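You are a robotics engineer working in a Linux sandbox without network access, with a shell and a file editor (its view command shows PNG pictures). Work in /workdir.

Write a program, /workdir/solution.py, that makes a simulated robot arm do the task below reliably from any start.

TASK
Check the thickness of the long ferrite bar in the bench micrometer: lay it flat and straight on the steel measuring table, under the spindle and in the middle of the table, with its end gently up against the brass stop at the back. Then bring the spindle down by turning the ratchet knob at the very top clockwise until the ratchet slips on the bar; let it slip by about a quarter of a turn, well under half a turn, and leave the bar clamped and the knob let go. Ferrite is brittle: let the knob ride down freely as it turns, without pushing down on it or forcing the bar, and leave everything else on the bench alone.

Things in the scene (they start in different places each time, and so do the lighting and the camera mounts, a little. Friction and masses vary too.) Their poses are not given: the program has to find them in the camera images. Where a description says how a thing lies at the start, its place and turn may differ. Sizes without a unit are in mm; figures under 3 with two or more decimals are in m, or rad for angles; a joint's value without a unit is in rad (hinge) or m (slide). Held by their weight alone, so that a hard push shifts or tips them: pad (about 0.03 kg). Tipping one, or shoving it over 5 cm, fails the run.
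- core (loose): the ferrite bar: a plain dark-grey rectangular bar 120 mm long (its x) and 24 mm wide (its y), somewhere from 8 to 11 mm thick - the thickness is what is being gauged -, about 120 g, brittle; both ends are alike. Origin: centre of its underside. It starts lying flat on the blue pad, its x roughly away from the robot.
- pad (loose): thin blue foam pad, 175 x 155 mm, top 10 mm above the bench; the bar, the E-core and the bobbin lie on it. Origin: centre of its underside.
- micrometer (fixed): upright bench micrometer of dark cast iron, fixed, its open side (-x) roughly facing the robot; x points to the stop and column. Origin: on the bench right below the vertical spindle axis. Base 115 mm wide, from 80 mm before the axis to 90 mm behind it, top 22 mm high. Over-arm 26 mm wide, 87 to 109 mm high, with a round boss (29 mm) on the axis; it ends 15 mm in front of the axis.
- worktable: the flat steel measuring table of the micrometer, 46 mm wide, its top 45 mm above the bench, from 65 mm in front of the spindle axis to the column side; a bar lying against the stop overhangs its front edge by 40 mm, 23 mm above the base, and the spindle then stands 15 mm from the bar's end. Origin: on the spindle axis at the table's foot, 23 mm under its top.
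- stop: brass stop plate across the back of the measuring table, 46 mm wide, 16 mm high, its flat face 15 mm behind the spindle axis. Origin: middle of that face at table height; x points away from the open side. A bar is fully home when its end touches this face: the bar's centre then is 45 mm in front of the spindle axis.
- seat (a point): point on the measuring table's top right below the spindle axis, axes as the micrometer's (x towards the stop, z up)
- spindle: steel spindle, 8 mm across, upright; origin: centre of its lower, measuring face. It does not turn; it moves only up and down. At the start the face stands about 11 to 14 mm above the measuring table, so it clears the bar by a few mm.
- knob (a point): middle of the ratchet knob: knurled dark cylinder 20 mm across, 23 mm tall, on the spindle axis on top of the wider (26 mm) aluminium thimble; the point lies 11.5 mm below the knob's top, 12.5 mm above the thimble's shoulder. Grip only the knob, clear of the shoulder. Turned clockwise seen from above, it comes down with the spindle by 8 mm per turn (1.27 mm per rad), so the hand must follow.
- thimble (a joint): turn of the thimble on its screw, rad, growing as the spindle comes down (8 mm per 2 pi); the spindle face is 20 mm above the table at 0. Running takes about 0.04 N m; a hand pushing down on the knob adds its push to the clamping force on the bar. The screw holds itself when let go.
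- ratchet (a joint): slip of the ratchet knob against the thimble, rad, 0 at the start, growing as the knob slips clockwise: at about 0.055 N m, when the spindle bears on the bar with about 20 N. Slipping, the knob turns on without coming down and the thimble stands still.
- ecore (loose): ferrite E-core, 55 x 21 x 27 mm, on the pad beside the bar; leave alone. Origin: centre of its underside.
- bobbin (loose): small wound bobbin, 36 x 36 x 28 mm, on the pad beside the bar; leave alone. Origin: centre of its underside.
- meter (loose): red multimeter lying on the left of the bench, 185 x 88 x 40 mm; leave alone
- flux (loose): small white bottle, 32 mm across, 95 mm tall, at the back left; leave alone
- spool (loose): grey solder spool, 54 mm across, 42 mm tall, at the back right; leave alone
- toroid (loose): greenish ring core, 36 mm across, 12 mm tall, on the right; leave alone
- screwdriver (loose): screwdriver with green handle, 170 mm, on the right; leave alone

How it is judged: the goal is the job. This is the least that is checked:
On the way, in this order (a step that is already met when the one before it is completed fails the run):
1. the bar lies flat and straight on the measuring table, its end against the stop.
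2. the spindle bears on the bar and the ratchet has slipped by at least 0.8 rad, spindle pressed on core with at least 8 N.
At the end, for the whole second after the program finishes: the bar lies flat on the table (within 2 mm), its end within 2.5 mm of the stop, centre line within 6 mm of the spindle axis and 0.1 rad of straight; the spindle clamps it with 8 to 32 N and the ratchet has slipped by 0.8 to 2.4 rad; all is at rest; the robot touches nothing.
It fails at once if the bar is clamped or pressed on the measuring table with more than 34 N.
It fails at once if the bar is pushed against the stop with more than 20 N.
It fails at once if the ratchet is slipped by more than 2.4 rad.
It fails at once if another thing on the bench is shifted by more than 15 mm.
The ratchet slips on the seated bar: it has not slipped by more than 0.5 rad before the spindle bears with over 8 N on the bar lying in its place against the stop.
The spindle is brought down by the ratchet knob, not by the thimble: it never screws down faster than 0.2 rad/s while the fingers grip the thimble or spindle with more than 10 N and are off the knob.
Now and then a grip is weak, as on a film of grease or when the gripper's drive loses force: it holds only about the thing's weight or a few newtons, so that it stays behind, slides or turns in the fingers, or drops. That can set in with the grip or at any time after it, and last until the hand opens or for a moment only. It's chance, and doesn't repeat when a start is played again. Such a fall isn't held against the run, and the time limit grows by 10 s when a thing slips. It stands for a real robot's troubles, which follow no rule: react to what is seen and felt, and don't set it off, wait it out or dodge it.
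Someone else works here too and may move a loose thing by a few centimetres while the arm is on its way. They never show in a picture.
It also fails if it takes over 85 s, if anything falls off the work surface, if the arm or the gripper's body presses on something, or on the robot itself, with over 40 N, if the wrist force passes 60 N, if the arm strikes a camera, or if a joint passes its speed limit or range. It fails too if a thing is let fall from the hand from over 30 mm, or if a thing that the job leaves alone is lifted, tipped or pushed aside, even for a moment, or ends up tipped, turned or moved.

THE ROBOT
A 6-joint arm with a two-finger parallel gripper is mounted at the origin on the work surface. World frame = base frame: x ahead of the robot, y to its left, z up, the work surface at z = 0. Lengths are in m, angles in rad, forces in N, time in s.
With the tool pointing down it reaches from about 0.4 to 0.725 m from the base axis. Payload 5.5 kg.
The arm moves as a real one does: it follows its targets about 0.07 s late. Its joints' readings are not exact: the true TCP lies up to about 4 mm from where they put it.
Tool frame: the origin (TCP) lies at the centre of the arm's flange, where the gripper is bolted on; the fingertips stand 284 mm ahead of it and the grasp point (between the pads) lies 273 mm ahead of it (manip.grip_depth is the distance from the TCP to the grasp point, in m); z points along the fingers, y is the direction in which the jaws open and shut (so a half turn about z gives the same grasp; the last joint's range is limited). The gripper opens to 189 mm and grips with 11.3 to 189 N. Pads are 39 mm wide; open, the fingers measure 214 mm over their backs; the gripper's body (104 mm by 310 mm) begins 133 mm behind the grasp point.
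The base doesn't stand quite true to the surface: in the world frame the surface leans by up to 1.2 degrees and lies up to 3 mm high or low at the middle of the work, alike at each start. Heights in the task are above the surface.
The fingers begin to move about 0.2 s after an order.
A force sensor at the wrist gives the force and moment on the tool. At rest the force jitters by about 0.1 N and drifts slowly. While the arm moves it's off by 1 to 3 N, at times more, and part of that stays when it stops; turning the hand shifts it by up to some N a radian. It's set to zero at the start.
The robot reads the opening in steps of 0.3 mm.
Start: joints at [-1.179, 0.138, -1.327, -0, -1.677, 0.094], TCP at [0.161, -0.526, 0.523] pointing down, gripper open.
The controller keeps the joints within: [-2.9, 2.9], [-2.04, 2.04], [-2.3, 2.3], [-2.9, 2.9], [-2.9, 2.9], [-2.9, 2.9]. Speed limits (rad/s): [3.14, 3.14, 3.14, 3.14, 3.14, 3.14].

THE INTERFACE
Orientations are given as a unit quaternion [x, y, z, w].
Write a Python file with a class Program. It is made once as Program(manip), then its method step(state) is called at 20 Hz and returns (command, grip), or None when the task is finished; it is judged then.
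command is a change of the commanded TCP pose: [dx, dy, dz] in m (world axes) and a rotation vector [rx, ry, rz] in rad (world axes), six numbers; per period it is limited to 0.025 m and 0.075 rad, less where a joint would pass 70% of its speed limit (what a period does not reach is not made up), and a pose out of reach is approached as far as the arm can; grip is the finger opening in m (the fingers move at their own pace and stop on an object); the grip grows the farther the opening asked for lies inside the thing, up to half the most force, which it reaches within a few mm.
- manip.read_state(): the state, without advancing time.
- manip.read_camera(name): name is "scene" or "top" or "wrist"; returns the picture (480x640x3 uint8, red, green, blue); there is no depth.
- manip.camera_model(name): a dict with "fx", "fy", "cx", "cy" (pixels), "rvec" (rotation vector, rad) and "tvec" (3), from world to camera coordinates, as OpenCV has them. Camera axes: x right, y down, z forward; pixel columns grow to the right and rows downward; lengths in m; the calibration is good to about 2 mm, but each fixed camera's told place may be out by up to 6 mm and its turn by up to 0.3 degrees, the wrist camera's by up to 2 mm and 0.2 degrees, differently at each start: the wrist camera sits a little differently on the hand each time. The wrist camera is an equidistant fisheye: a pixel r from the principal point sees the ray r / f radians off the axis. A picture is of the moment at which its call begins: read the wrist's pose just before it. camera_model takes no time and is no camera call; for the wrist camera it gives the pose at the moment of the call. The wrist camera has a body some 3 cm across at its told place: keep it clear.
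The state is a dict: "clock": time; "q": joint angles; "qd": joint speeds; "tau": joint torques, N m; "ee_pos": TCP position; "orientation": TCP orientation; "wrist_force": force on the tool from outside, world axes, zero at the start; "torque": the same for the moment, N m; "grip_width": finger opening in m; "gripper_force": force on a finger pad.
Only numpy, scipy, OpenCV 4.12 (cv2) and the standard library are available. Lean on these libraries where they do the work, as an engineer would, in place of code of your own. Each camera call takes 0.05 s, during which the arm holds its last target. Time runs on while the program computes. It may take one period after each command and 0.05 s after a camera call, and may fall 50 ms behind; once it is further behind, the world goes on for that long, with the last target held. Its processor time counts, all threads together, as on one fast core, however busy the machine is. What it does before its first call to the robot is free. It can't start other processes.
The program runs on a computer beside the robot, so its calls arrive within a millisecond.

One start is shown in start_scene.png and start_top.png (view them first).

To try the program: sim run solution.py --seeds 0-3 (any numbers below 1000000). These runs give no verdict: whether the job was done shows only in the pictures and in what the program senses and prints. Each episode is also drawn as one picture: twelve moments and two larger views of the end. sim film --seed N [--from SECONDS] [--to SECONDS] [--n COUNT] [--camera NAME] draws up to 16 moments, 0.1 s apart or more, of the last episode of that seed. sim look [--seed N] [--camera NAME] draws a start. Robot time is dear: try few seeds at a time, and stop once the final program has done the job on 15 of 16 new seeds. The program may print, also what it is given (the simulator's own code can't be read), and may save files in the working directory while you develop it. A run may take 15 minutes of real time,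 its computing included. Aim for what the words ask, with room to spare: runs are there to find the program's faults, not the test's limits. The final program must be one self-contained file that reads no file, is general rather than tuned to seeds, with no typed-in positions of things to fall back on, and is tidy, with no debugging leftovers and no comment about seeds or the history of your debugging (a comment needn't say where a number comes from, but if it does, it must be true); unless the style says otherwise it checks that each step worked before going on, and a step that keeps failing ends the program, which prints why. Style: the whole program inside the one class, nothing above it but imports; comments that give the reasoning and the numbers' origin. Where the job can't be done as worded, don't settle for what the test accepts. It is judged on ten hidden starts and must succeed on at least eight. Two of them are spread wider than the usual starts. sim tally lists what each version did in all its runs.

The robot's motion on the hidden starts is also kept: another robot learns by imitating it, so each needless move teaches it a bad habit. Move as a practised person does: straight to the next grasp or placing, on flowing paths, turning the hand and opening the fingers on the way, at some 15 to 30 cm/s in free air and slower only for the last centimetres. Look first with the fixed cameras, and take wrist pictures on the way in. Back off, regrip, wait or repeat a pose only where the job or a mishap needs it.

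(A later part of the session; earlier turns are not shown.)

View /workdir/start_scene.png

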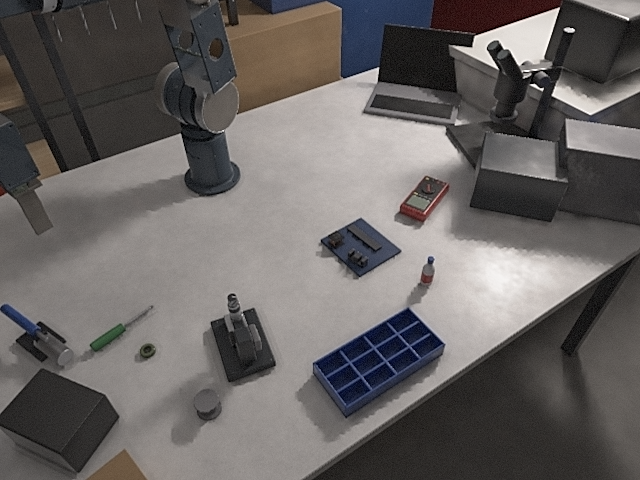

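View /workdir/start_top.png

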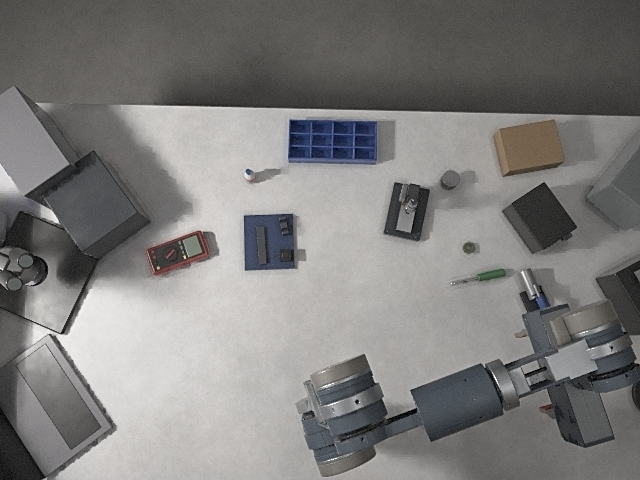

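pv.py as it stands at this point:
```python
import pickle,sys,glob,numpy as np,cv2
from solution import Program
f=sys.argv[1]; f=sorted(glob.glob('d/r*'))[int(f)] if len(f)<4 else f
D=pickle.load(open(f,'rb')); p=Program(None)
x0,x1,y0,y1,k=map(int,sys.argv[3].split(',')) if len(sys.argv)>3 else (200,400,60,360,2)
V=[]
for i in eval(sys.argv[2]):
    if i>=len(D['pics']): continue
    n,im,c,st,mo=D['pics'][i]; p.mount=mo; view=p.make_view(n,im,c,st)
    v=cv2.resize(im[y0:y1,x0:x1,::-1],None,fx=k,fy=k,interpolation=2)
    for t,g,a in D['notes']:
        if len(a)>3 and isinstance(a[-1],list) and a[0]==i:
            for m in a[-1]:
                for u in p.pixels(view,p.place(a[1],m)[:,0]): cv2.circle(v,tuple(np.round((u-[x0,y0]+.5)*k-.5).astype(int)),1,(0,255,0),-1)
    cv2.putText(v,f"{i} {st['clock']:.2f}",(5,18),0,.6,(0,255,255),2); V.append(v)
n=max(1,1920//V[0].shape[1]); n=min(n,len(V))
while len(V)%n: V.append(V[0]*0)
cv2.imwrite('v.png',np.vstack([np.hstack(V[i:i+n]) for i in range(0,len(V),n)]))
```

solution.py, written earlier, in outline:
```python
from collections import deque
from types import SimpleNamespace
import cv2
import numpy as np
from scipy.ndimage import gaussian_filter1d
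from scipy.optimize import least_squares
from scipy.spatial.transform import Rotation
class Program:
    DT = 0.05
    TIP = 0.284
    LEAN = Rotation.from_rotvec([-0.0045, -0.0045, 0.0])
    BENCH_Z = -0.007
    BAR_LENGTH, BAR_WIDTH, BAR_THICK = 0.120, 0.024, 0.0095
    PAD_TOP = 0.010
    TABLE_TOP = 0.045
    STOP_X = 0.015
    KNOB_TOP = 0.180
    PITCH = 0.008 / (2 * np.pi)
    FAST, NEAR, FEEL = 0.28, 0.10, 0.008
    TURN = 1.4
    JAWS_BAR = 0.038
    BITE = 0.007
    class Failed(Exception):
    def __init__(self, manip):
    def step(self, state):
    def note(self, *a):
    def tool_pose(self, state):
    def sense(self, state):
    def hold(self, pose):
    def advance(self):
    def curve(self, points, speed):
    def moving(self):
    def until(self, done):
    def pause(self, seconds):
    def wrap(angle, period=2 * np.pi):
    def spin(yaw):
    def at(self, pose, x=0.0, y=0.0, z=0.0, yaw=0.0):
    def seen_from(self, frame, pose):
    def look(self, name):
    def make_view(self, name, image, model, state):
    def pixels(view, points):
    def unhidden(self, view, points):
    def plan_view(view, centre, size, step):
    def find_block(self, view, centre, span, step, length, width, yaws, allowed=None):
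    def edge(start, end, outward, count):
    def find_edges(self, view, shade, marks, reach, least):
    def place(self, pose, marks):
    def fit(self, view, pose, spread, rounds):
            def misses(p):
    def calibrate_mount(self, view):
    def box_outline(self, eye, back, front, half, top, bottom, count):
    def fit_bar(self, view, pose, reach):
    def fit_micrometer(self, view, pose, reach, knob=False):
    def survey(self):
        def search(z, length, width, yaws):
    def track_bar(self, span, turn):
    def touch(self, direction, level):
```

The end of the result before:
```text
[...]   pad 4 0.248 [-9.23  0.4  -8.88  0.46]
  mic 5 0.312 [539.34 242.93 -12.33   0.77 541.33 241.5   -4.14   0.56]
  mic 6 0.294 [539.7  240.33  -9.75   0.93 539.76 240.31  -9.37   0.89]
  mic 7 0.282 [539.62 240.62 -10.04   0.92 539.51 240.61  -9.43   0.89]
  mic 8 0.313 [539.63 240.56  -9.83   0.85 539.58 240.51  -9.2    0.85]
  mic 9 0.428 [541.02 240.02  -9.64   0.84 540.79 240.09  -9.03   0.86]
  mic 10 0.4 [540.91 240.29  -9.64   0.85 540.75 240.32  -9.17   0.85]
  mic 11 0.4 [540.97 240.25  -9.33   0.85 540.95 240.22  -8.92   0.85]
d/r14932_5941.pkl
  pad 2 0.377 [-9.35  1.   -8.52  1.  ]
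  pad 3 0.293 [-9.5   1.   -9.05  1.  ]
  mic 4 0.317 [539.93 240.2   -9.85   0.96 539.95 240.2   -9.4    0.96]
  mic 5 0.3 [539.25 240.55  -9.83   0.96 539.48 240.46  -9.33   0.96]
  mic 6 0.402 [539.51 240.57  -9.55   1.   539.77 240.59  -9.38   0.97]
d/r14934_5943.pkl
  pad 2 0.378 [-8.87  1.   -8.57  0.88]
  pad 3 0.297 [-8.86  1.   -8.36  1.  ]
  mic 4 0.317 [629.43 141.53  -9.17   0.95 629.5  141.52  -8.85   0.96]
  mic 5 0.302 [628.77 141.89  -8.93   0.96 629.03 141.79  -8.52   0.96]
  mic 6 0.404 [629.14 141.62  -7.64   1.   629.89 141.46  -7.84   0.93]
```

```bash
cd /workdir; python3 pv.py -1 "[2,3,4,5]" 160,480,40,360,3
```

View /workdir/v.png

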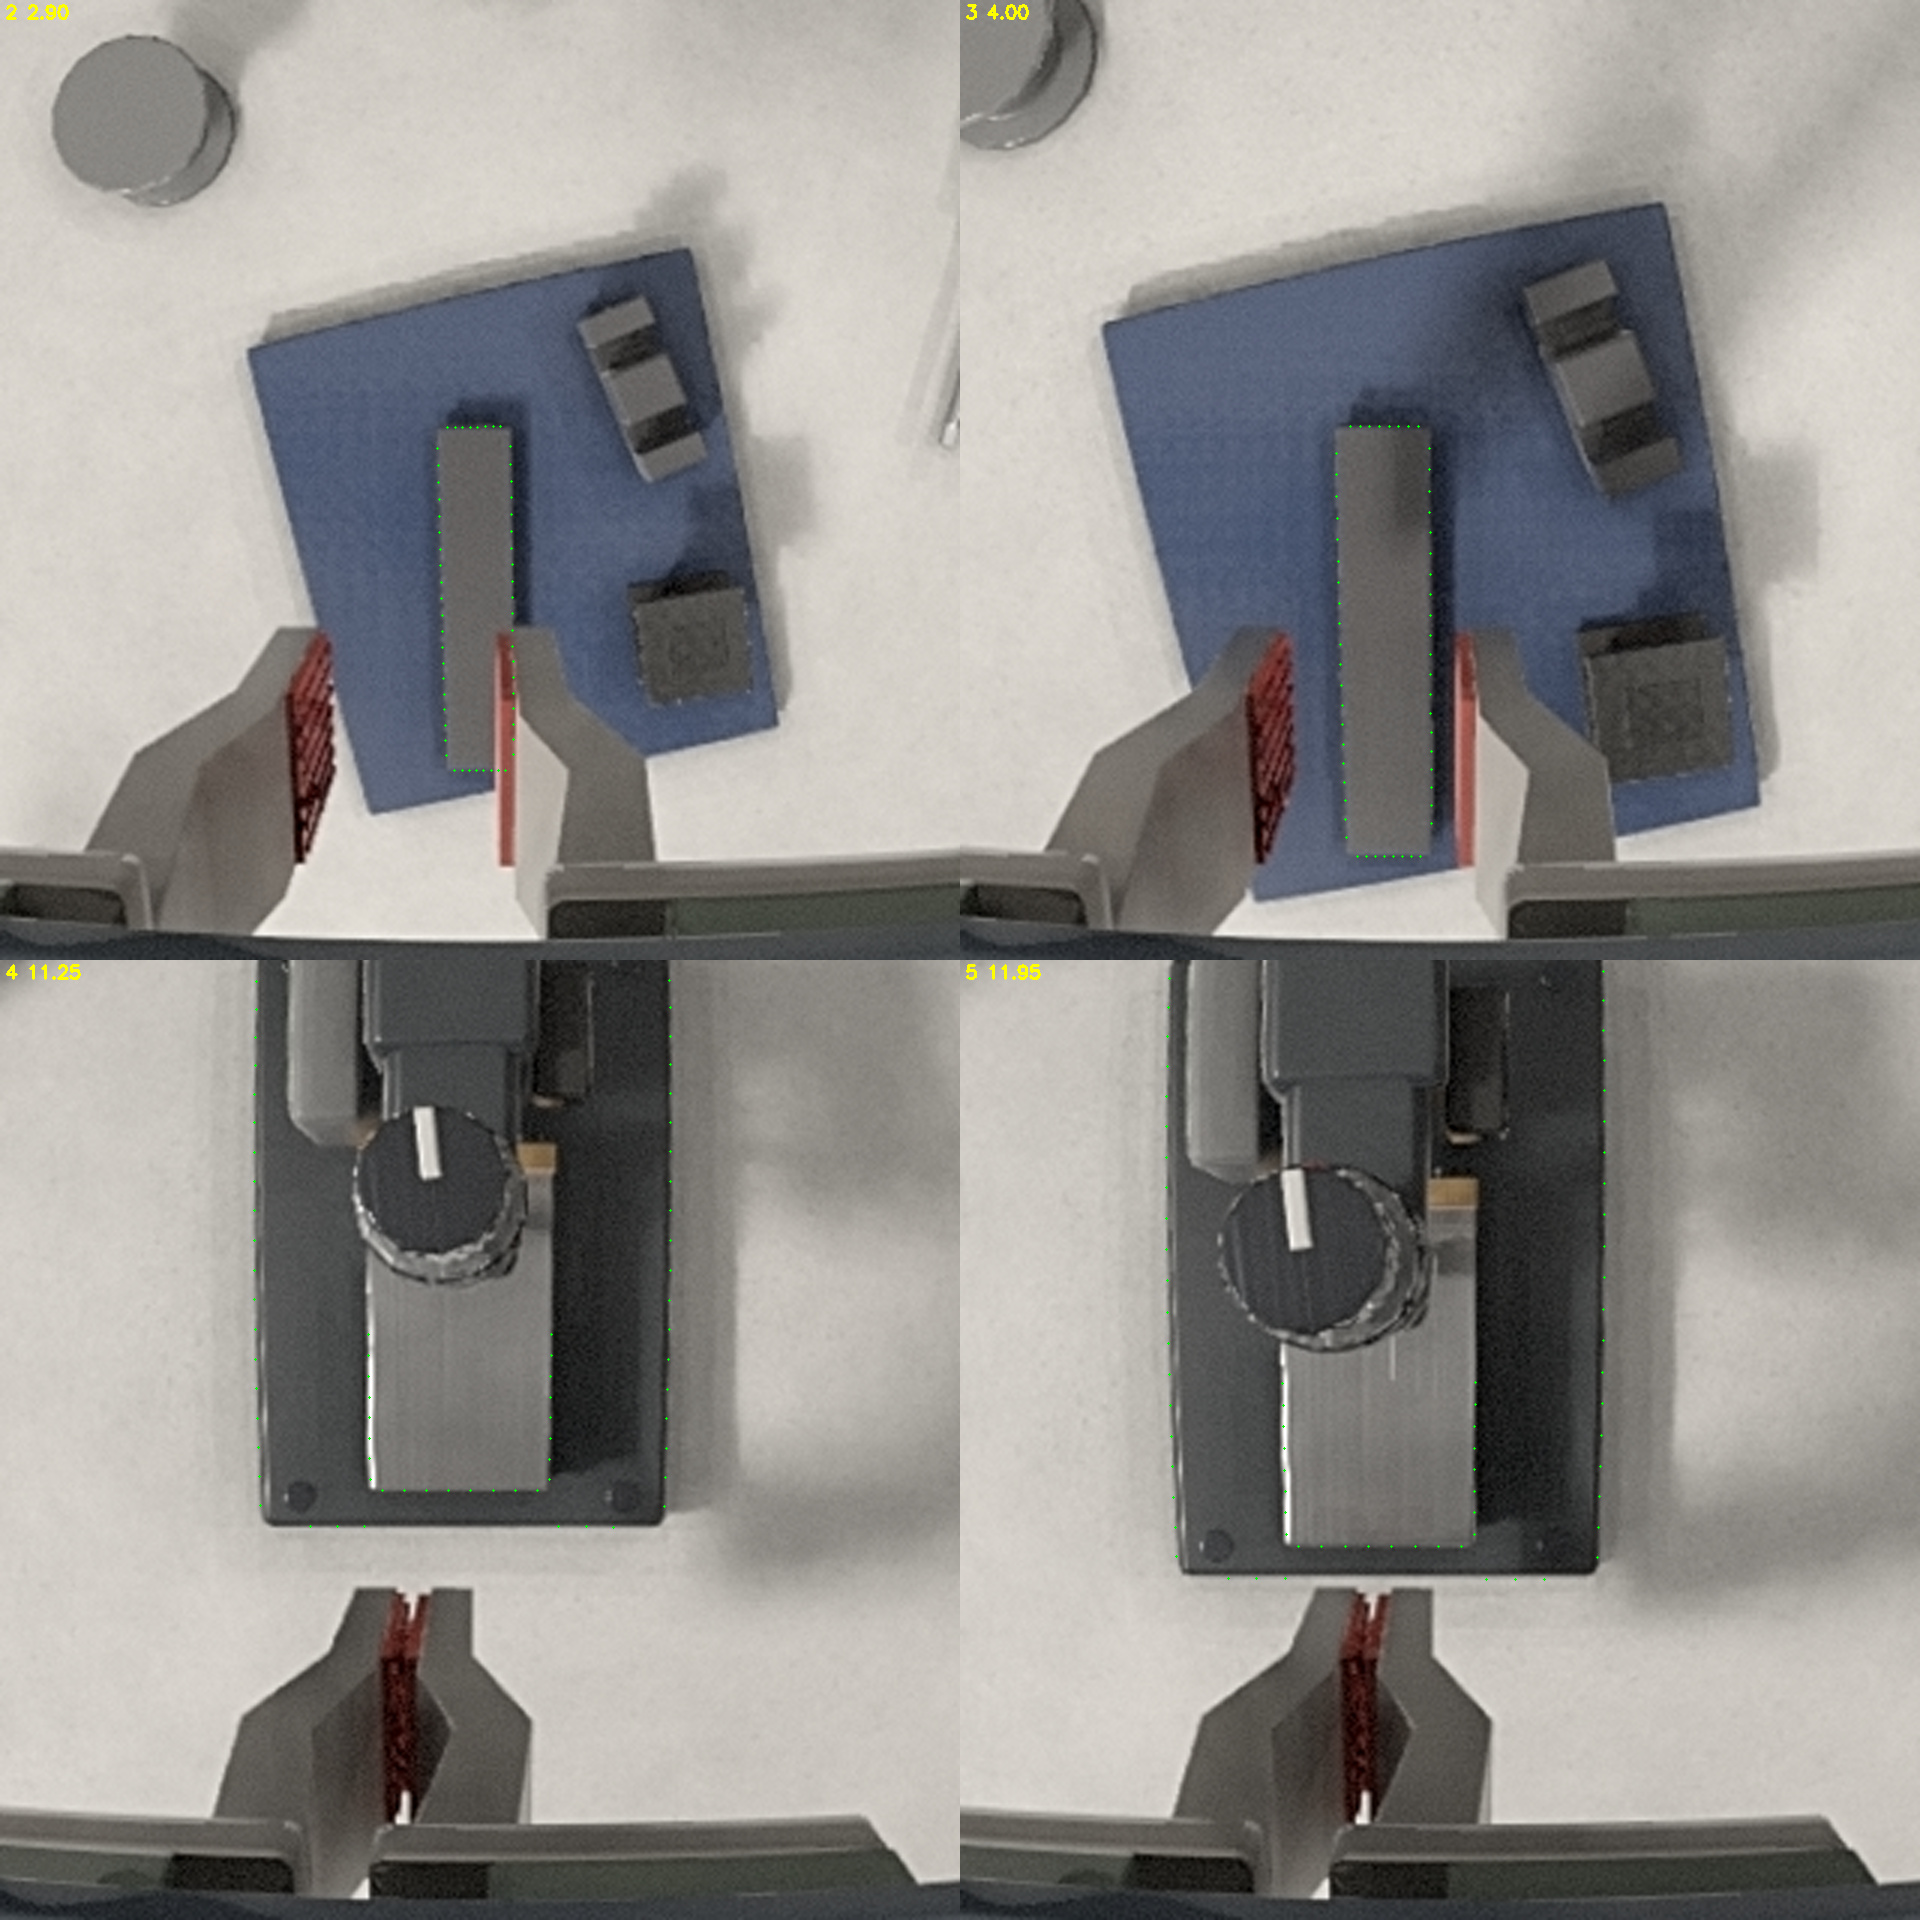

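```bash
cd /workdir; mkdir -p looks; for s in $(seq 100 139); do f=$(sim look --seed $s --camera top | sed 's/picture: //'); mv $f looks/$s.png; done; ls looks | wc -l
```

```bash
cd /workdir; cp solution.py v1.py; cat > solution.py <<'E'
from collections import deque
from types import SimpleNamespace

import cv2
import numpy as np
from scipy.ndimage import gaussian_filter1d
from scipy.optimize import least_squares
from scipy.spatial import ConvexHull
from scipy.spatial.transform import Rotation


class Program:
    """Seats the ferrite bar in the bench micrometer and clamps it by the ratchet knob.

    Everything is reckoned in the bench frame, which is the world frame turned by the bench's lean. A pose is
    [x, y, z, yaw, pitch], pitch being positive nose down. The hand's pose is that of the point between the
    fingertips, the bar's and the pad's that of the middle of their top, the micrometer's that of its origin.

    The job is written as generators that yield once a period. They lay out a route, and step() moves the hand
    along it meanwhile, so the arm keeps going while pictures are worked on.

    The arm's joints have much dry friction (some 24 N m at the elbow). A joint that has to reverse sticks while
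    the others go on, which throws the fingertips 2 to 3 mm off their line: against steel that is 30 N and more.
    So no joint reverses in contact: the bar lands on the table in a shallow forward glide, and on the knob the
    hand only ever goes down.
    """

    DT = 0.05

    # The cell, calibrated by touching the pad and the measuring table and comparing with wrist pictures.
    LEAN = Rotation.from_rotvec([-0.0045, -0.0045, 0.0])
    BENCH_Z = -0.0057  # first guess only: the height is measured anew from the pad's outline
    SIGHT_LOW = 0.0034  # the fingertips meet things this much higher than the wrist camera puts them

    # Sizes from the task's description; the bar's thickness is the middle of its range.
    TIP = 0.284
    BAR_LENGTH, BAR_WIDTH, BAR_THICK = 0.120, 0.024, 0.0095
    PAD_LENGTH, PAD_WIDTH, PAD_TOP = 0.175, 0.155, 0.010
    BASE_FRONT, BASE_BACK, BASE_WIDTH, BASE_TOP = -0.080, 0.090, 0.115, 0.022
    TABLE_FRONT, TABLE_WIDTH, TABLE_TOP = -0.065, 0.046, 0.045
    STOP_X = 0.015
    KNOB_WIDTH = 0.020
    SCREW_LEAD = 0.008 / (2 * np.pi)  # m per rad
    KNOB_TOP = 0.180  # not in the description: measured by touch; it varies with the spindle's start, by 1.5 mm

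    FAST, NEAR, SLIDE, FEEL = 0.28, 0.12, 0.035, 0.008  # m/s: free air, last centimetres, glide, last millimetres
    SWING, WIND = 1.4, 1.0  # rad/s: turning the hand freely (a command allows 1.5), turning the knob
    WRIST_END = 2.82  # just inside the last joint's range of 2.9
    JAWS_OPEN = 0.038  # 7 mm to spare on each side of the bar, yet well clear of its neighbours on the pad
    TIP_LIFT = 0.002  # the fingertips stay this far above the bar's underside, so that they miss pad and table
    KNOB_BITE = 0.015  # of the knob's 23 mm, which leaves 9 mm to the thimble's shoulder
    SLIP_GOAL = np.pi / 2

    class Failed(Exception):
        """A step could not be brought off; the message says why."""

    def __init__(self, manip):
        self.manip = manip
        window = np.hanning(10)[1:-1]  # 0.4 s of smoothing: it rounds corners and ramps the speed up and down
        self.blend = window / window.sum()
        self.mount = np.zeros(3)
        self.bench_z = self.BENCH_Z
        self.forces = deque(maxlen=5)
        self.sent = None
        self.job = self.work()

    def step(self, state):
        self.sense(state)
        try:
            next(self.job)
        except StopIteration:
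            return None
        except self.Failed as why:
            print(f"Stopped: {why}.")
            return None
        return self.advance(), self.jaws

    def note(self, *a):
        pass

    # ------------------------------------------------------------------ poses

    @staticmethod
    def wrap(angle, period=2 * np.pi):
        return (angle + period / 2) % period - period / 2

    @staticmethod
    def axes(pose):
        return Rotation.from_euler("yz", [pose[4], pose[3]]).as_matrix()

    def at(self, pose, x=0.0, y=0.0, z=0.0):
        """The pose shifted along its own axes."""
        return np.r_[pose[:3] + self.axes(pose) @ [x, y, z], pose[3:]]

    def local(self, frame, point):
        """Where a point (or a pose's origin) lies in the frame's axes."""
        return (point[..., :3] - frame[:3]) @ self.axes(frame)

    # ------------------------------------------------------------------ motion

    def tool_pose(self, state):
        return self.LEAN.inv().apply(state["ee_pos"]), self.LEAN.inv() * Rotation.from_quat(state["orientation"])

    def sense(self, state):
        self.state = state
        flange, tool = self.tool_pose(state)
        ahead = tool.apply([1, 0, 0])
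        by_joints = state["q"][0] - state["q"][5]  # tells on which turn the yaw is
        yaw = by_joints + self.wrap(np.arctan2(ahead[1], ahead[0]) - by_joints)
        self.hand = np.r_[flange + tool.apply([0, 0, self.TIP]), yaw, -np.arcsin(ahead[2])]
        self.force = self.LEAN.inv().apply(state["wrist_force"])
        self.forces.append(self.force)
        if self.sent is None:
            self.sent = np.array(state["ee_pos"]), Rotation.from_quat(state["orientation"])
            self.jaws = state["grip_width"]
            self.hold(self.hand)

    def hold(self, pose):
        """Drop the route and aim at this pose at once."""
        self.route = []
        self.turn_rate = self.SWING
        self.lift = 0.0  # added to the height unsmoothed, for force control
        self.aim = np.array(pose)
        self.trail = deque([self.aim] * len(self.blend), maxlen=len(self.blend))

    def advance(self):
        """Move a lead point along the route of (pose, speed) legs and aim at the smoothed trail it leaves."""
        lead, left = self.trail[-1], self.DT
        while self.route and left > 0:
            goal, speed = self.route[0]
            way = goal - lead
            need = max(np.linalg.norm(way[:3]) / speed, np.linalg.norm(way[3:]) / self.turn_rate)
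            lead = lead + way * left / need if need > left else self.route.pop(0)[0]
            left -= need
        self.trail.append(lead)
        self.aim = self.blend @ np.array(self.trail) + [0, 0, self.lift, 0, 0]
        flange = self.LEAN.apply(self.at(self.aim, z=self.TIP)[:3])
        tool = self.LEAN * Rotation.from_euler("xyz", [np.pi, self.aim[4], self.aim[3]])
        command = np.r_[flange - self.sent[0], (tool * self.sent[1].inv()).as_rotvec()]
        self.sent = flange, tool
        return command

    @staticmethod
    def curve(controls, speed):
        """Legs along the Bezier curve with these control poses."""
        share = np.linspace(0, 1, 17)[1:, None, None]
        nodes = np.array(controls)[None]
        while nodes.shape[1] > 1:
            nodes = nodes[:, :-1] * (1 - share) + nodes[:, 1:] * share
        return [(node, speed) for node in nodes[:, 0]]

    def moving(self):
        return bool(self.route) or np.ptp(self.trail, axis=0).max() > 1e-6

    def follow(self, until=lambda: False):
        """Go on along the route until the condition holds (True) or the route is run out (False)."""
        while not until():
            if not self.moving():
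                return False
            if np.linalg.norm(self.force) > 35:  # far above the sensor's errors, below what does harm
                raise self.Failed("the hand ran into something")
            yield
        return True

    def wait(self, seconds, until=lambda: False):
        for _ in range(round(seconds / self.DT)):
            if until():
                return True
            yield
        return until()

    def come_down(self, goal):
        """Finish a descent by feel; False if the fingers land on something."""
        yield from self.follow(lambda: self.local(goal, self.hand)[2] < 0.020)
        free = np.median(self.forces, axis=0)[2]
        if (yield from self.follow(lambda: self.force[2] - free > 6)):
            self.hold(self.at(self.hand, z=0.001))
            return False
        # The servo needs a moment to work off what friction has left over.
        yield from self.wait(0.6, lambda: np.linalg.norm(self.hand[:3] - goal[:3]) < 0.0007)
        return True

    def grip(self, width, squeeze):
        """Close on a thing of this width; True once the fingers bear on it."""
        self.jaws = width - squeeze
        yield from self.wait(0.3)
        yield from self.wait(0.7, lambda: self.state["gripper_force"] > 10)
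        yield from self.wait(0.1)
        self.note("grip", self.state["grip_width"], self.state["gripper_force"])
        return self.holding(width)

    def holding(self, width):
        """Fingers that have lost their thing close to the width asked for and feel nothing."""
        opening = self.state["grip_width"]
        return abs(opening - width) < 0.003 and (self.state["gripper_force"] > 3 or opening > width - 0.0008)

    def release(self):
        self.jaws = self.JAWS_OPEN
        if not (yield from self.wait(1.5, lambda: self.state["grip_width"] > self.JAWS_OPEN - 0.008)):
            raise self.Failed("the fingers do not open")

    # ------------------------------------------------------------------ pictures

    def look(self, name="wrist"):
        state = self.manip.read_state()
        model = self.manip.camera_model(name)
        return self.make_view(name, self.manip.read_camera(name), model, state)

    def make_view(self, name, image, model, state):
        turn = Rotation.from_rotvec(model["rvec"]) * self.LEAN
        flange, tool = self.tool_pose(state)
        eye = -turn.inv().apply(model["tvec"]) + (tool.apply(self.mount) if name == "wrist" else 0)
        lens = np.array([[model["fx"], 0, model["cx"]], [0, model["fy"], model["cy"]], [0, 0, 1]])
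        return SimpleNamespace(image=image.astype(np.float32), wrist=name == "wrist", lens=lens, eye=eye,
                               turn=turn.as_matrix(), flange=flange, tool=tool.as_matrix(), jaws=state["grip_width"])

    @staticmethod
    def pixels(view, points):
        """Where points show in a wrist picture."""
        rays = (points - view.eye) @ view.turn.T
        return cv2.fisheye.distortPoints(rays[:, None, :2] / rays[:, None, 2:], view.lens, np.zeros(4))[:, 0]

    def in_sight(self, view, points):
        """Which points the wrist camera sees past the hand: ahead of the 39 mm wide fingers, or between them."""
        eye = (view.eye - view.flange) @ view.tool
        rays = (points - view.eye) @ view.tool
        crossing = eye + rays * (self.TIP - eye[2]) / rays[..., 2:]
        x, y = crossing[..., 0], crossing[..., 1]
        return (x > 0.022) | ((x > -0.040) & (abs(y) < view.jaws / 2 - 0.002))

    @staticmethod
    def plan_view(view, centre, size, step):
        """The picture as seen from straight above on the level of the centre; columns are x, rows are y."""
        corner = centre - np.array([1, 1, 0]) * step * (size // 2)
        to_ray = view.turn @ np.c_[[step, 0, 0], [0, step, 0], corner - view.eye]
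        maps = (cv2.fisheye if view.wrist else cv2).initUndistortRectifyMap(
            view.lens, np.zeros(4), np.linalg.inv(to_ray), np.eye(3), (size, size), cv2.CV_32FC1)
        return cv2.remap(view.image, *maps, cv2.INTER_LINEAR, borderMode=cv2.BORDER_REPLICATE)

    def find_block(self, view, centre, span, step, length, width, yaws, blue=False):
        """Search a square for a dark grey (or blue) rectangle; returns a score of up to 1, and its pose.

        The score counts only the direction of the edges along the four sides, not their strength or sign, so
        that it holds in any light and on any ground.
        """
        size = int(span / step) | 1
        mid = size // 2
        plan = cv2.GaussianBlur(self.plan_view(view, centre, size, step), (0, 0), 0.7) + 12  # tames noise in the dark
        grey = plan.mean(2)
        tint = (plan[..., 2] - plan[..., 0]) / grey  # about 0.5 on the pad, 0 on grey things
        shades = cv2.merge([np.log(grey), 1.5 * tint])
        gx, gy = (cv2.Sobel(shades, cv2.CV_32F, *order, scale=1 / 8) for order in ((1, 0), (0, 1)))
        xx, yy, xy = ((a * b).sum(2) for a, b in ((gx, gx), (gy, gy), (gx, gy)))
        energy = xx + yy + 0.04 ** 2  # a step of 4 % per pixel counts as half an edge
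        if blue:
            wrong = 0.5 * np.clip((0.3 - tint) / 0.15, 0, 1)  # halved, as things lie on the pad
        else:
            bright = grey / np.percentile(grey[::4, ::4], 90)
            wrong = np.clip(np.maximum((abs(tint) - 0.15) / 0.15, (bright - 0.7) / 0.2), 0, 1)
        field = cv2.merge([(xx - yy) / energy, 2 * xy / energy, wrong.astype(np.float32)])
        rows, columns = (np.mgrid[:size, :size] - mid) * step
        ground = centre + np.dstack([columns, rows, 0 * rows])
        if view.wrist:
            field[~self.in_sight(view, ground)] = 0, 0, 0.2
        field[abs(np.hypot(ground[..., 0], ground[..., 1]) - 0.56) > 0.27] = 0, 0, 1  # 0.1 m beyond the arm's reach

        a, b = round(length / 2 / step), round(width / 2 / step)
        best = -np.inf, None
        for yaw in yaws:
            warp = cv2.getRotationMatrix2D((mid, mid), np.degrees(yaw), 1)
            cos, sin, wrong = cv2.split(cv2.warpAffine(field, warp, (size, size), borderValue=(0, 0, 1)))
            crosswise = cv2.addWeighted(cos, np.cos(2 * yaw), sin, np.sin(2 * yaw), 0)
            sides = -cv2.blur(crosswise, (2 * a - 1, 1))[:, a:-a]
            ends = cv2.blur(crosswise, (1, 2 * b - 1))[b:-b]
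            rim = np.array([sides[:-2 * b], sides[2 * b:], ends[:, :-2 * a], ends[:, 2 * a:]])
            score = 0.75 * rim.mean(0) + 0.25 * rim.min(0) - cv2.blur(wrong, (2 * a - 3, 2 * b - 3))[b:-b, a:-a]
            _, top, _, (u, v) = cv2.minMaxLoc(score)
            if top > best[0]:
                best = top, self.at(np.r_[centre, yaw, 0], (u + a - mid) * step, (v + b - mid) * step)
        return best

    @staticmethod
    def edge(start, end, outward, count):
        """Marks along a straight edge of a model, each a point, the edge's direction and the way out."""
        along = np.subtract(end, start)
        return np.array([[point, along / np.linalg.norm(along), outward] for point in np.linspace(start, end, count)])

    def box_outline(self, view, pose, front, back, width, top, bottom):
        """Marks on a box's outline: the top edges, but the bottom edge of a face that the camera sees."""
        eye, half, marks = self.local(pose, view.eye), width / 2, []
        for side, x in ((-1, front), (1, back)):
            z = bottom if side * eye[1] > half else top
            marks.append(self.edge([front + 0.006, side * half, z], [back - 0.006, side * half, z], [0, side, 0], 20))
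            z = bottom if side * (eye[0] - x) > 0 else top
            marks.append(self.edge([x, -0.8 * half, z], [x, 0.8 * half, z], [side, 0, 0], 12))
        return np.vstack(marks)

    def find_edges(self, view, shade, marks, reach, least):
        """Near each mark, the pixel where the shade rises most steeply outward, the way out, and if it counts."""
        spot = self.pixels(view, marks[:, 0])
        along, out = (self.pixels(view, marks[:, 0] + 1e-3 * marks[:, k]) - spot for k in (1, 2))
        along /= np.linalg.norm(along, axis=1, keepdims=True)
        normal = along[:, ::-1] * [1, -1]
        normal *= np.sign((out * normal).sum(1, keepdims=True))
        steps = np.arange(-reach, reach + 0.1, 0.25)
        lines = spot[:, None] + steps[:, None] * normal[:, None]
        profile = np.mean([cv2.remap(shade, np.float32(lines + k * along[:, None]), None, cv2.INTER_LINEAR,
                                     borderMode=cv2.BORDER_REPLICATE) for k in range(-2, 3)], axis=0)
        slope = 4 * gaussian_filter1d(profile, 3, axis=1, order=1, mode="nearest")
        peak = slope.argmax(1)
        good = (slope.max(1) > least) & (peak > 0) & (peak < len(steps) - 1)
        return spot + steps[peak, None] * normal, normal, good

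    def place(self, pose, marks):
        placed = marks @ self.axes(pose).T
        placed[:, 0] += pose[:3]
        return placed

    def fit(self, view, guess, spread, rounds, on_hand=False):
        """Fit a model's place and yaw to the edges in a wrist picture; returns the pose and the share of marks met.

        Each round is a search reach in pixels and a list of (shade, marks, least slope). The spread says how far
        x, y, z and yaw may plausibly be from the guess.
        """
        pose = np.array(guess)

        def misses(free):
            seen = self.pixels(view, points @ self.axes(np.r_[free, guess[4]]).T + free[:3])
            return ((seen - spots) * normals).sum(1)

        for reach, parts in rounds:
            found, shown_count = [], 0
            for shade, marks, least in parts:
                placed = self.place(pose, marks)
                spot, normal, good = self.find_edges(view, shade, placed, reach, least)
                shown = ((spot > 4) & (spot < np.array(shade.shape[::-1]) - 5)).all(1)
                shown &= on_hand | self.in_sight(view, placed[:, 0])
                shown_count += shown.sum()
                found.append(np.c_[marks[:, 0], spot, normal][good & shown])
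            points, spots, normals = np.split(np.vstack(found), [3, 5], axis=1)
            if len(points) < 12:
                return guess, 0.0
            pose[:4] = least_squares(lambda free: np.r_[misses(free), (free - guess[:4]) / spread], pose[:4],
                                     loss="cauchy", f_scale=max(0.5, reach / 6), x_scale=[1e-3, 1e-3, 3e-3, 1e-2],
                                     xtol=1e-5, ftol=1e-3, max_nfev=12).x
        return pose, (abs(misses(pose[:4])) < 1.2).sum() / shown_count

    def calibrate_mount(self):
        """The wrist camera sits up to 2 mm off: find by how much from where it shows the red finger pads."""
        view = self.look()
        red, green = view.image[..., 0], view.image[..., 1]
        half, low, thick = 0.0173, 0.002, 0.003  # the red part's half width, lower rim and thickness, from pictures
        marks = []
        for side in (-1, 1):
            face, back = side * view.jaws / 2, side * (view.jaws / 2 + thick)
            marks += [self.edge([-0.012, face, low], [0.012, face, low], [0, 0, -1], 10),
                      self.edge([half, back, 0.007], [half, back, 0.030], [1, 0, 0], 6),
                      self.edge([-half, face, 0.007], [-half, face, 0.030], [-1, 0, 0], 6)]
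        parts = [((green - red) / (green + red + 10), np.vstack(marks), 0.01)]
        pose, share = self.fit(view, self.hand, [0.005, 0.005, 0.005, 0.001], [(7, parts), (3, parts)], on_hand=True)
        self.note("mount", view, pose, share, parts)
        if share > 0.5:
            self.mount = (self.hand[:3] - pose[:3]) @ view.tool
        self.mount[2] -= self.SIGHT_LOW

    def fit_pad(self, view):
        """The pad's outline is large and sharp, so its size in the picture gives the bench's height."""
        _, pose = self.find_block(view, self.pad[:3], 0.33, 0.004, self.PAD_LENGTH, self.PAD_WIDTH,
                                  self.pad[3] + np.linspace(-0.4, 0.4, 13), blue=True)
        marks = self.box_outline(view, pose, -self.PAD_LENGTH / 2, self.PAD_LENGTH / 2, self.PAD_WIDTH, 0,
                                 -self.PAD_TOP)
        parts = [(view.image[..., 0].copy(), marks, 4.0)]
        pose, share = self.fit(view, pose, [0.02, 0.02, 0.005, 0.2], [(8, parts), (3, parts)])
        self.note("pad", view, pose, share, parts)
        if share > 0.7:
            self.pad, self.bench_z = pose, pose[2] - self.PAD_TOP

    def fit_bar(self, view, pose, reach):
        """The bar may lie on any ground, so its edges are where the colour departs from its own."""
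        inner = self.place(pose, self.edge([-0.05, 0, 0], [0.05, 0, 0], [0, 0, 1], 40))[:, 0]
        colour = cv2.remap(view.image, np.float32(self.pixels(view, inner)[None]), None, cv2.INTER_LINEAR)[0]
        unlike = view.image - np.median(colour, axis=0)
        brighter, bluer = cv2.split(cv2.transform(unlike, np.array([[1, 1, 1], [-4, 0, 4]]) / 3))
        marks = self.box_outline(view, pose, -self.BAR_LENGTH / 2, self.BAR_LENGTH / 2, self.BAR_WIDTH, 0,
                                 -self.BAR_THICK)
        parts = [(cv2.magnitude(brighter, bluer), marks, 1.5)]
        # The height is all but fixed: it follows better from what the bar lies on than from its small outline.
        pose, share = self.fit(view, pose, [0.02, 0.02, 0.0002, 0.2], [(reach, parts), (3, parts)])
        self.note("bar", view, pose, share, parts)
        return pose, share

    def fit_micrometer(self, view, reach):
        """Refine the micrometer's pose from its dark base and bright table; True if the picture bore it out."""
        grey = cv2.cvtColor(view.image, cv2.COLOR_RGB2GRAY)
        rounding = 0.0005  # the casting's rounded edges draw its outline in a little
        base = self.box_outline(view, self.mic, self.BASE_FRONT + rounding, self.BASE_BACK - rounding,
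                                self.BASE_WIDTH - 2 * rounding, self.BASE_TOP - 0.001, 0.001)
        base = base[abs(base[:, 0, 1]) > 0.02]  # bar and column hide the middle of the ends
        x, y, z = self.TABLE_FRONT, self.TABLE_WIDTH / 2, self.TABLE_TOP
        table = np.vstack([self.edge([x + 0.003, s * y, z], [-0.025, s * y, z], [0, s, 0], 8) for s in (-1, 1)]
                          + [self.edge([x, s * 0.015, z], [x, s * 0.021, z], [-1, 0, 0], 3) for s in (-1, 1)])
        rough = [(grey, base, 5.0)]
        fine = rough + [(-grey, table, 2.0)]
        guess = np.r_[self.mic[:2], self.bench_z, self.mic[3:]]
        pose, share = self.fit(view, guess, [0.04, 0.04, 0.001, 0.2], [(reach, rough), (5, rough), (3, fine)])
        self.note("mic", view, pose, share, fine)
        if share > 0.55:
            self.mic = pose
        return share > 0.55

    def knob_mark(self):
        """Bearing, from the hand's x axis, of the white line on top of the gripped knob."""
        view = self.look()
        centre = view.flange + view.tool @ [0, 0, self.TIP - self.KNOB_BITE]
        grey = self.plan_view(view, centre, 81, 0.00025).mean(2)
        rings = cv2.warpPolar(grey, (40, 120), (40, 40), 40, cv2.INTER_LINEAR)[:, 12:30]  # radii of 3 to 7.5 mm
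        around = gaussian_filter1d(rings.mean(1), 2, mode="wrap")
        ridge = around - np.maximum(np.roll(around, 12), np.roll(around, -12))  # a narrow line, not a shadow's edge
        bearing = self.wrap(ridge.argmax() * 2 * np.pi / 120 - np.arctan2(view.tool[1, 0], view.tool[0, 0]))
        self.note("mark", view, bearing, float(ridge.max()), float(np.median(around)))
        return bearing

    # ------------------------------------------------------------------ finding things

    def survey(self):
        """Find micrometer, pad and bar in the top picture, to about a centimetre."""
        for _ in range(3):
            view = self.look("top")
            ahead = np.array([0.55, 0, self.bench_z])  # the middle of the arm's reach
            yaws = np.arange(-np.pi / 2, np.pi / 2, 0.07)
            # The base's outline is made of top and bottom edges, so it shows a little low and large.
            mic_score, base = self.find_block(view, ahead + [0, 0, 0.018], 1.2, 0.004, 0.172, 0.118, yaws[5:-5])
            self.mic = self.at(base, x=-(self.BASE_FRONT + self.BASE_BACK) / 2, z=-0.018)
            pad_score, self.pad = self.find_block(view, ahead + [0, 0, self.PAD_TOP], 1.2, 0.0055, self.PAD_LENGTH,
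                                                  self.PAD_WIDTH, yaws, blue=True)
            bar_score, self.bar = self.find_block(view, self.at(self.pad, z=self.BAR_THICK)[:3], 0.27, 0.002,
                                                  self.BAR_LENGTH, self.BAR_WIDTH,
                                                  self.pad[3] + np.arange(-np.pi / 2, np.pi / 2, 0.05))
            self.face_away()
            self.note("survey", mic_score, self.mic, pad_score, self.pad, bar_score, self.bar)
            if min(mic_score, pad_score, bar_score) > 0.25:
                return
            yield
        raise self.Failed("the top camera does not show the micrometer, the pad and the bar")

    def face_away(self):
        """Both ends of the bar are alike: call that one its front which takes the least turning to seat."""
        bearing = (np.arctan2(self.bar[1], self.bar[0]) + self.mic[3]) / 2
        self.bar[3] = bearing + self.wrap(self.bar[3] - bearing, np.pi)

    def ground(self, points):
        """Height of the bench, or of the pad, base or table on it, under these points."""
        height = np.zeros(len(points))
        for frame, front, back, width, top in (
                (self.pad, -self.PAD_LENGTH / 2, self.PAD_LENGTH / 2, self.PAD_WIDTH, self.PAD_TOP),
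                (self.mic, self.BASE_FRONT, self.BASE_BACK, self.BASE_WIDTH, self.BASE_TOP),
                (self.mic, self.TABLE_FRONT, self.STOP_X + 0.01, self.TABLE_WIDTH, self.TABLE_TOP)):
            x, y, _ = self.local(frame, points).T
            height[(x > front) & (x < back) & (abs(y) < width / 2)] = top
        return self.bench_z + height

    def at_rest(self, pose):
        """Height and pitch of a bar lying here: it rests on the stretch of the ground's hull under its middle."""
        level = np.r_[pose[:4], 0]
        ahead = self.axes(level)[:, 0]
        underside = self.at(pose, z=-self.BAR_THICK)[:3]
        run = np.linspace(-0.5, 0.5, 120) * self.BAR_LENGTH * np.cos(pose[4])
        profile = np.c_[run, self.ground(underside + run[:, None] * ahead)]
        faces = ConvexHull(np.vstack([profile, [0, -1]])).equations
        forward, up, offset = min(faces[faces[:, 1] > 0.1], key=lambda face: -face[2] / face[1])
        return self.at(np.r_[underside[:2], -offset / up, pose[3], np.arctan2(forward, up)], z=self.BAR_THICK)

    def track_bar(self, view):
        """Find the bar again near where it was, allowing for someone having moved it; True if it is there."""
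        length = self.BAR_LENGTH * np.cos(self.bar[4])
        score, pose = self.find_block(view, self.bar[:3], 0.27, 0.002, length, self.BAR_WIDTH,
                                      self.bar[3] + np.linspace(-0.6, 0.6, 25))
        self.note("track", score, pose)
        pose[4] = self.bar[4]
        pose, share = self.fit_bar(view, self.at_rest(pose), 6)
        if score < 0.25 or share < 0.6:
            return False
        self.bar = self.at_rest(pose)
        return True

    def search_bar(self):
        """After a mishap: rise, with the fingers out of the camera's way, and look for the bar all round."""
        yield from self.release()
        lost_at = self.hand.copy()
        for back, height in ((0.06, 0.13), (0.11, 0.21)):
            post = self.at(np.r_[lost_at[:2], self.bench_z, lost_at[3], 0], x=-back, z=height)
            post[:2] *= max(1, 0.41 / np.hypot(*post[:2]))  # stay within reach
            self.route = self.curve([self.trail[-1], np.r_[self.trail[-1][:2], post[2:]], post], self.FAST)
            yield from self.follow()
            view = self.look()
            finds = []
            # On the bench or pad, leaning on the base, leaning on the table, lying on the table.
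            for z, length in ((0.014, 0.120), (0.022, 0.118), (0.032, 0.108), (0.054, 0.120)):
                _, pose = self.find_block(view, np.r_[lost_at[:2], self.bench_z + z], 0.42, 0.0025, length,
                                          self.BAR_WIDTH, np.arange(0, np.pi, 0.05))
                for reach in (9, 5):
                    pose, share = self.fit_bar(view, self.at_rest(self.at_rest(pose)), reach)
                finds.append((share, pose))
            share, pose = max(finds, key=lambda find: find[0])
            if share > 0.65:
                self.bar = pose.copy()
                self.face_away()
                self.bar[4] *= np.cos(self.bar[3] - pose[3])
                return
        raise self.Failed("the bar is nowhere to be seen")

    # ------------------------------------------------------------------ the bar

    def grasp_pose(self):
        """At the bar's middle, where its weight does not try to turn it in the fingers."""
        return self.at(self.bar, z=self.TIP_LIFT - self.BAR_THICK)

    def pick_up(self):
        """Come down on the bar, correcting by wrist pictures on the way, and grip it; True if it is held."""
        self.jaws = self.JAWS_OPEN
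        start, grasp = self.trail[-1], self.grasp_pose()
        controls = [start, self.at(grasp, x=-0.01, z=0.07)]
        if np.linalg.norm(start[:2] - grasp[:2]) > 0.25:
            # From afar: bow outward to stay within reach, stay above the knob, and arrive from a little
            # behind, so that the fingers do not hide the bar.
            above = self.at(grasp, x=-0.05, z=0.30)
            bow = (start + above) / 2
            bow[:2] *= np.sqrt(np.hypot(*start[:2]) * np.hypot(*above[:2])) / np.hypot(*bow[:2])
            controls[1:1] = [bow, above]
        self.route = self.curve(controls, self.FAST)
        yield from self.follow(lambda: self.hand[2] < grasp[2] + 0.17)
        view = self.look()
        yield
        self.fit_pad(view)
        yield
        if not self.track_bar(view):
            return False

        # The last look is from close by. If it finds the bar moved, go over it and look again.
        for _ in range(4):
            grasp = self.grasp_pose()
            self.route = [(self.at(grasp, x=-0.005, z=0.06), 0.2), (self.at(grasp, z=0.035), self.NEAR)]
            yield from self.follow(lambda: np.linalg.norm(self.local(grasp, self.hand)) < 0.065)
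            if not self.track_bar(self.look()):
                return False
            if np.linalg.norm(self.grasp_pose()[:2] - grasp[:2]) < 0.005 and abs(self.bar[3] - grasp[3]) < 0.08:
                break
        else:
            return False
        grasp = self.grasp_pose()
        self.route = [(self.at(grasp, z=0.025), self.NEAR), (self.at(grasp, z=0.010), 0.08), (grasp, 0.04)]
        return (yield from self.come_down(grasp)) and (yield from self.grip(self.BAR_WIDTH, 0.003))

    def on_table(self, end, z):
        """The hand's pose that puts the bar's front end at this x of the micrometer, this high above the table."""
        return self.at(self.mic, x=end - self.nose, z=self.TABLE_TOP + self.TIP_LIFT + z)

    def end_x(self):
        return self.local(self.mic, self.hand)[0] + self.nose

    def dropped(self):
        return not self.holding(self.BAR_WIDTH)

    def carry(self):
        """Bring the bar to the table's front edge, measuring the micrometer on the way; True if it is still held."""
        self.nose = self.BAR_LENGTH / 2  # from the fingers to the bar's front end
        lifted = self.at(self.aim, z=0.03)
        # 70 mm up, the bar clears the things on the pad and the table, and the gripper's body clears the knob.
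        crest = np.r_[lifted[:2], self.bench_z + 0.085, lifted[3], 0]
        gate = self.on_table(-0.05, 0.022)
        aside = self.local(self.mic, lifted)[1]
        swing = self.at(gate, x=-min(0.035, abs(aside) / 4), y=0.2 * aside, z=0.006)
        self.route = [(lifted, 0.2)] + self.curve([lifted, crest, swing, gate], self.FAST)
        yield from self.follow(lambda: self.dropped() or (
            np.linalg.norm(self.hand[:2] - gate[:2]) < 0.07 and self.hand[2] > gate[2] - 0.015))
        if self.dropped():
            return False
        if self.fit_micrometer(self.look(), 20):
            gate = self.on_table(-0.05, 0.022)
            self.route = [(gate, 0.2), (self.on_table(-0.038, 0.009), 0.08)]
        yield from self.follow(lambda: self.dropped() or np.linalg.norm(self.hand[:3] - gate[:3]) < 0.012)
        for _ in range(3):
            if self.dropped():
                return False
            view = self.look()
            if self.fit_micrometer(view, 10):
                break
            yield
        else:
            raise self.Failed("the wrist camera does not make out the micrometer")
        # A weak grip may have let the bar slide lengthwise.
        hand = np.r_[view.flange + view.tool[:, 2] * self.TIP, np.arctan2(view.tool[1, 0], view.tool[0, 0]), 0]
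        bar, share = self.fit_bar(view, self.at(hand, z=self.BAR_THICK - self.TIP_LIFT), 14)
        if share > 0.6:
            self.nose += self.local(hand, bar)[0]
        self.note("nose", self.nose)
        return True

    def glide(self):
        """Sink onto the table while going forward, and level off where it is felt; True if the bar is still held."""
        # The glide ends short of the spindle (radius 4 mm) and 2.5 mm below where the table should be met.
        self.route = [(self.on_table(-0.038, 0.007), 0.08), (self.on_table(-0.034, 0.004), 0.05),
                      (self.on_table(-0.007, -0.0025), self.SLIDE), (self.on_table(-0.005, -0.0025), self.SLIDE)]
        yield from self.follow(lambda: self.dropped() or self.hand[2] < self.on_table(0, 0.009)[2])
        self.free = np.median(self.forces, axis=0)
        felt = yield from self.follow(lambda: self.dropped() or self.force[2] - self.free[2] > 2.5)
        self.note("landed", felt, self.local(self.mic, self.hand), self.force - self.free)
        return not self.dropped()

    def slide_home(self):
        """Slide the bar along the table until the stop is felt, and let go of it."""
        level = self.hand[2] + 0.0003
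        self.trail = deque((np.r_[pose[:2], level, pose[3:]] for pose in self.trail), maxlen=len(self.blend))
        z = level - self.on_table(0, 0)[2]
        # Feel for the stop over the last 3 mm and 3 mm beyond, but keep the fingers 5 mm off the over-arm.
        limit = min(self.STOP_X + 0.003, self.nose - 0.040)
        self.route = [(self.on_table(min(self.STOP_X - 0.004, limit), z), self.SLIDE),
                      (self.on_table(limit, z), self.FEEL)]
        ahead = self.axes(self.mic)[:, 0]
        along = deque([self.free @ ahead] * 8, maxlen=8)
        while self.moving() and not self.dropped():
            press = self.force[2] - self.free[2]
            self.lift += np.clip(4e-5 * (press - 2), 0, 3e-4)  # the arm gives about 10 N per mm
            # Against what was felt just before, so that the sensor's drift and the table's friction drop out.
            push = np.median(along) - self.force @ ahead
            along.append(self.force @ ahead)
            if push > (1.8 if self.end_x() > self.STOP_X - 0.005 else 5):
                self.note("stop", self.end_x(), self.local(self.mic, self.hand), push, press)
                break
            yield
        self.hold(np.r_[self.hand[:2], self.aim[2:]])
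        yield from self.release()

    def reseat(self):
        """The bar lies on the table, but not home: glide in round it, which straightens it, and slide it on."""
        middle = self.local(self.mic, self.bar)
        self.nose = 0.075  # behind its middle, where the fingers stay clear of the over-arm
        end = middle[0] + self.BAR_LENGTH / 2
        self.jaws = self.JAWS_OPEN + 2 * (abs(middle[1]) + 0.04 * abs(self.bar[3] - self.mic[3]))
        start, behind = self.trail[-1], self.on_table(end - 0.035, 0.022)
        self.route = self.curve([start, np.r_[behind[:2], start[2], behind[3:]], behind], self.FAST)
        self.route += [(self.on_table(end - 0.015, 0.003), 0.08), (self.on_table(end, 0), self.SLIDE)]
        yield from self.follow()
        yield from self.wait(0.2)
        self.free = np.median(self.forces, axis=0)
        if (yield from self.grip(self.BAR_WIDTH, 0.001)):
            yield from self.slide_home()
        else:
            yield from self.release()

    def rise_to_knob(self):
        """Rise from the bar to above the knob, winding the wrist back; True if the bar is seen to lie home."""
        start = self.trail[-1]
        over = self.at(self.mic, z=self.KNOB_TOP + 0.015)
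        over[3] = self.wound_back(over)
        # The turn starts 70 mm in front of the spindle, where the fingers' backs swing clear of the thimble.
        clear = self.at(self.mic, x=min(-0.07, self.local(self.mic, start)[0]), z=0.11)
        high = self.at(clear, z=self.KNOB_TOP - 0.085)
        high[3] += 0.45
        self.route = [(self.at(start, z=0.02), 0.2), (clear, 0.25), (high, 0.25), (over, self.NEAR)]
        yield from self.follow(lambda: abs(self.hand[3] - over[3]) < 0.1)
        for _ in range(3):
            view = self.look()
            if self.fit_micrometer(view, 6):
                break
            yield
        else:
            raise self.Failed("the wrist camera does not make out the micrometer from above the knob")
        home = self.at(self.mic, x=self.STOP_X - self.BAR_LENGTH / 2, z=self.TABLE_TOP + self.BAR_THICK)
        bar, share = self.fit_seated_bar(view, home)
        gap, aside, _ = self.local(home, bar)
        self.note("seated", gap, aside, bar[3] - home[3], share)
        return share > 0.5 and abs(gap) < 0.0018 and abs(aside) < 0.003 and abs(bar[3] - home[3]) < 0.05

    def fit_seated_bar(self, view, home):
        return self.fit_bar(view, home, 6)

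    def seat_bar(self):
        for _ in range(5):
            lying = self.local(self.mic, self.bar)
            if lying[2] > self.TABLE_TOP and abs(self.bar[4]) < 0.02:
                yield from self.reseat()
                laid = True
            else:
                laid = (yield from self.pick_up()) and (yield from self.carry()) and (yield from self.glide())
                if laid:
                    yield from self.slide_home()
            if laid and (yield from self.rise_to_knob()):
                return
            print("The bar is not in its place: looking for it to try again.")
            if laid:
                yield from self.leave_knob()
            elif self.moving():
                self.route = []
            yield from self.search_bar()
        raise self.Failed("the bar could not be seated in five tries")

    def leave_knob(self):
        self.route = [(self.at(self.mic, x=-0.075, z=self.KNOB_TOP + 0.015), self.NEAR)]
        yield from self.follow()

    # ------------------------------------------------------------------ the knob

    def wound_back(self, pose):
        """The yaw at this place that leaves the last joint its whole range for turning clockwise."""
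        swing = np.arctan2(pose[1], pose[0]) - np.arctan2(self.hand[1], self.hand[0])
        return self.state["q"][0] + swing + self.WRIST_END - 0.02

    def turn_knob(self, slip):
        """Turn the gripped knob as far as is needed or this grip allows; returns the ratchet's slip so far.

        The torque step at which the ratchet slips (0.015 N m) is lost in the sensor's drift, but the height is
        read finely: whatever the knob turns without coming down is slip. The white line on the knob shows
        whether it turns with the fingers at all.
        """
        mark = self.knob_mark()
        end = self.aim.copy()
        end[3] = self.state["q"][0] - self.WRIST_END
        self.turn_rate = self.WIND
        self.route = [(end, self.NEAR)]
        carried, sure = slip, slip > 0.5  # sure: the spindle is known to bear on the bar
        track, checked, checked_slip = [self.hand], self.hand[3], slip
        yaw = self.aim[3]
        while True:
            # Follow the screw, faster if the knob pulls and not at all against 2 N; never upward.
            press = self.force[2] - self.free[2]
            if slip < 0.5:
                self.lift -= (yaw - self.aim[3]) * self.SCREW_LEAD * np.clip(1 - press / 2, 0, 2.5)
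            yaw = self.aim[3]
            yield
            if np.linalg.norm(self.force - self.free) > 25:
                raise self.Failed("the knob jams the hand")
            # Reckon from where the knob was last 0.4 mm higher, so that small errors do not add up.
            track.append(self.hand)
            higher = [pose for pose in track if pose[2] > self.hand[2] + 0.0004]
            since = higher[-1] if higher else track[0]
            slip = since[3] - self.hand[3] - (since[2] - self.hand[2]) / self.SCREW_LEAD + (0 if higher else carried)
            if slip + self.hand[3] - self.trail[-1][3] > self.SLIP_GOAL:
                self.route = []  # what is left in the trail makes up the rest
            done = not self.moving()
            if done or checked - self.hand[3] > 1.0 and self.route:
                slid = self.wrap(self.knob_mark() - mark)
                turned = max(checked - self.hand[3] - slid, 0)
                self.note("turn", slip, slid, press)
                if abs(slid) > 0.3:
                    print("The fingers slid on the knob: gripping it anew.")
                    self.hold(self.aim)
                    # If the spindle has met the bar meanwhile, the middle of that stretch is the best guess.
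                    return checked_slip + turned if sure else (max(checked_slip, 0) + turned / 2)
                if done:
                    return slip
                checked, checked_slip, sure = self.hand[3], slip, slip > 0.3

    def clamp_bar(self):
        grasp = self.at(self.mic, z=self.KNOB_TOP - self.KNOB_BITE)
        grasp[3] = self.wound_back(grasp)
        self.route = [(np.r_[grasp[:2], grasp[2] + 0.022, grasp[3:]], self.NEAR), (grasp, 0.05)]
        if not (yield from self.come_down(grasp)):
            raise self.Failed("the fingers landed on the knob")
        slip = 0.0
        for _ in range(5):
            self.free = np.median(self.forces, axis=0)
            if (yield from self.grip(self.KNOB_WIDTH, 0.001)):
                slip = yield from self.turn_knob(slip)
            self.note("slip", slip)
            self.hold(self.aim)
            yield from self.release()
            if slip > self.SLIP_GOAL - 0.3:
                break
            if grasp[2] - self.hand[2] > 0.008:  # the gap was 6 mm at the most
                raise self.Failed("the spindle comes down without meeting the bar")
            # Wind back if the wrist has too little range left for the rest.
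            needed = self.SLIP_GOAL + 0.2 - slip if slip > 0.5 else 4.0
            short = needed - (self.WRIST_END - self.state["q"][5])
            self.route = [(self.aim + [0, 0, 0, max(short, 0), 0], self.NEAR)]
            yield from self.follow()
            yield from self.wait(0.25)
        else:
            raise self.Failed("the ratchet could not be made to slip in five grips")
        self.route = [(self.at(self.aim, z=self.KNOB_BITE + 0.02), self.NEAR)]
        yield from self.follow()
        yield from self.wait(0.2)
        print(f"The bar is clamped; the ratchet slipped by about {slip:.2f} rad.")

    def work(self):
        self.calibrate_mount()
        yield from self.survey()
        yield from self.seat_bar()
        yield from self.clamp_bar()
E
cat > t2.py <<'E'
import pickle,glob,time,numpy as np,cv2
from solution import Program
np.set_printoptions(precision=3,suppress=True,linewidth=200)
o=pickle.load(open(sorted(glob.glob('d/s*'))[0],'rb')); V=[]
for f in sorted(glob.glob('looks/*'))+[f'pics/look_{i}.png' for i in range(2,8)]:
    im=cv2.imread(f)[...,::-1].copy(); p=Program(None); p.sense(o['st']); N=[]
    p.note=lambda t,*a:N.append(a); p.look=lambda n:p.make_view('top',im,o['top'][1],o['st'])
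    t=time.time()
    try: list(p.survey())
    except p.Failed as e: print(e)
    a=N[-1]; print(f,f'{time.time()-t:.2f}',np.array(a[0::2]),'r',np.hypot(*p.mic[:2]).round(3),np.hypot(*p.bar[:2]).round(3),'yaw',p.mic[3].round(2),p.bar[3].round(2),'knob in bar frame',p.local(p.bar,p.mic)[:2],'bar in mic',p.local(p.mic,p.bar)[:2],'bar on pad',p.local(p.pad,p.bar)[:2],(p.bar[3]-p.pad[3]).round(2))
    v=p.look('top'); d=im[...,::-1].copy()
    for P,(x0,x1,w) in ((p.at(p.mic,z=.018),(-.08,.09,.0575)),(p.pad,(-.0875,.0875,.0775)),(p.bar,(-.06,.06,.012))):
        q=(np.array([p.at(P,x,y)[:3] for x,y in((x0,-w),(x0,w),(x1,w),(x1,-w))])-v.eye)@v.turn.T@v.lens.T
        cv2.polylines(d,[np.int32(q[:,:2]/q[:,2:]*16)],True,(0,255,0),1,16,4)
    V.append(d[150:310,160:480])
while len(V)%6: V.append(V[0]*0)
cv2.imwrite('v.png',np.vstack([np.hstack(V[i:i+6]) for i in range(0,len(V),6)]))
E
python3 t2.py
```

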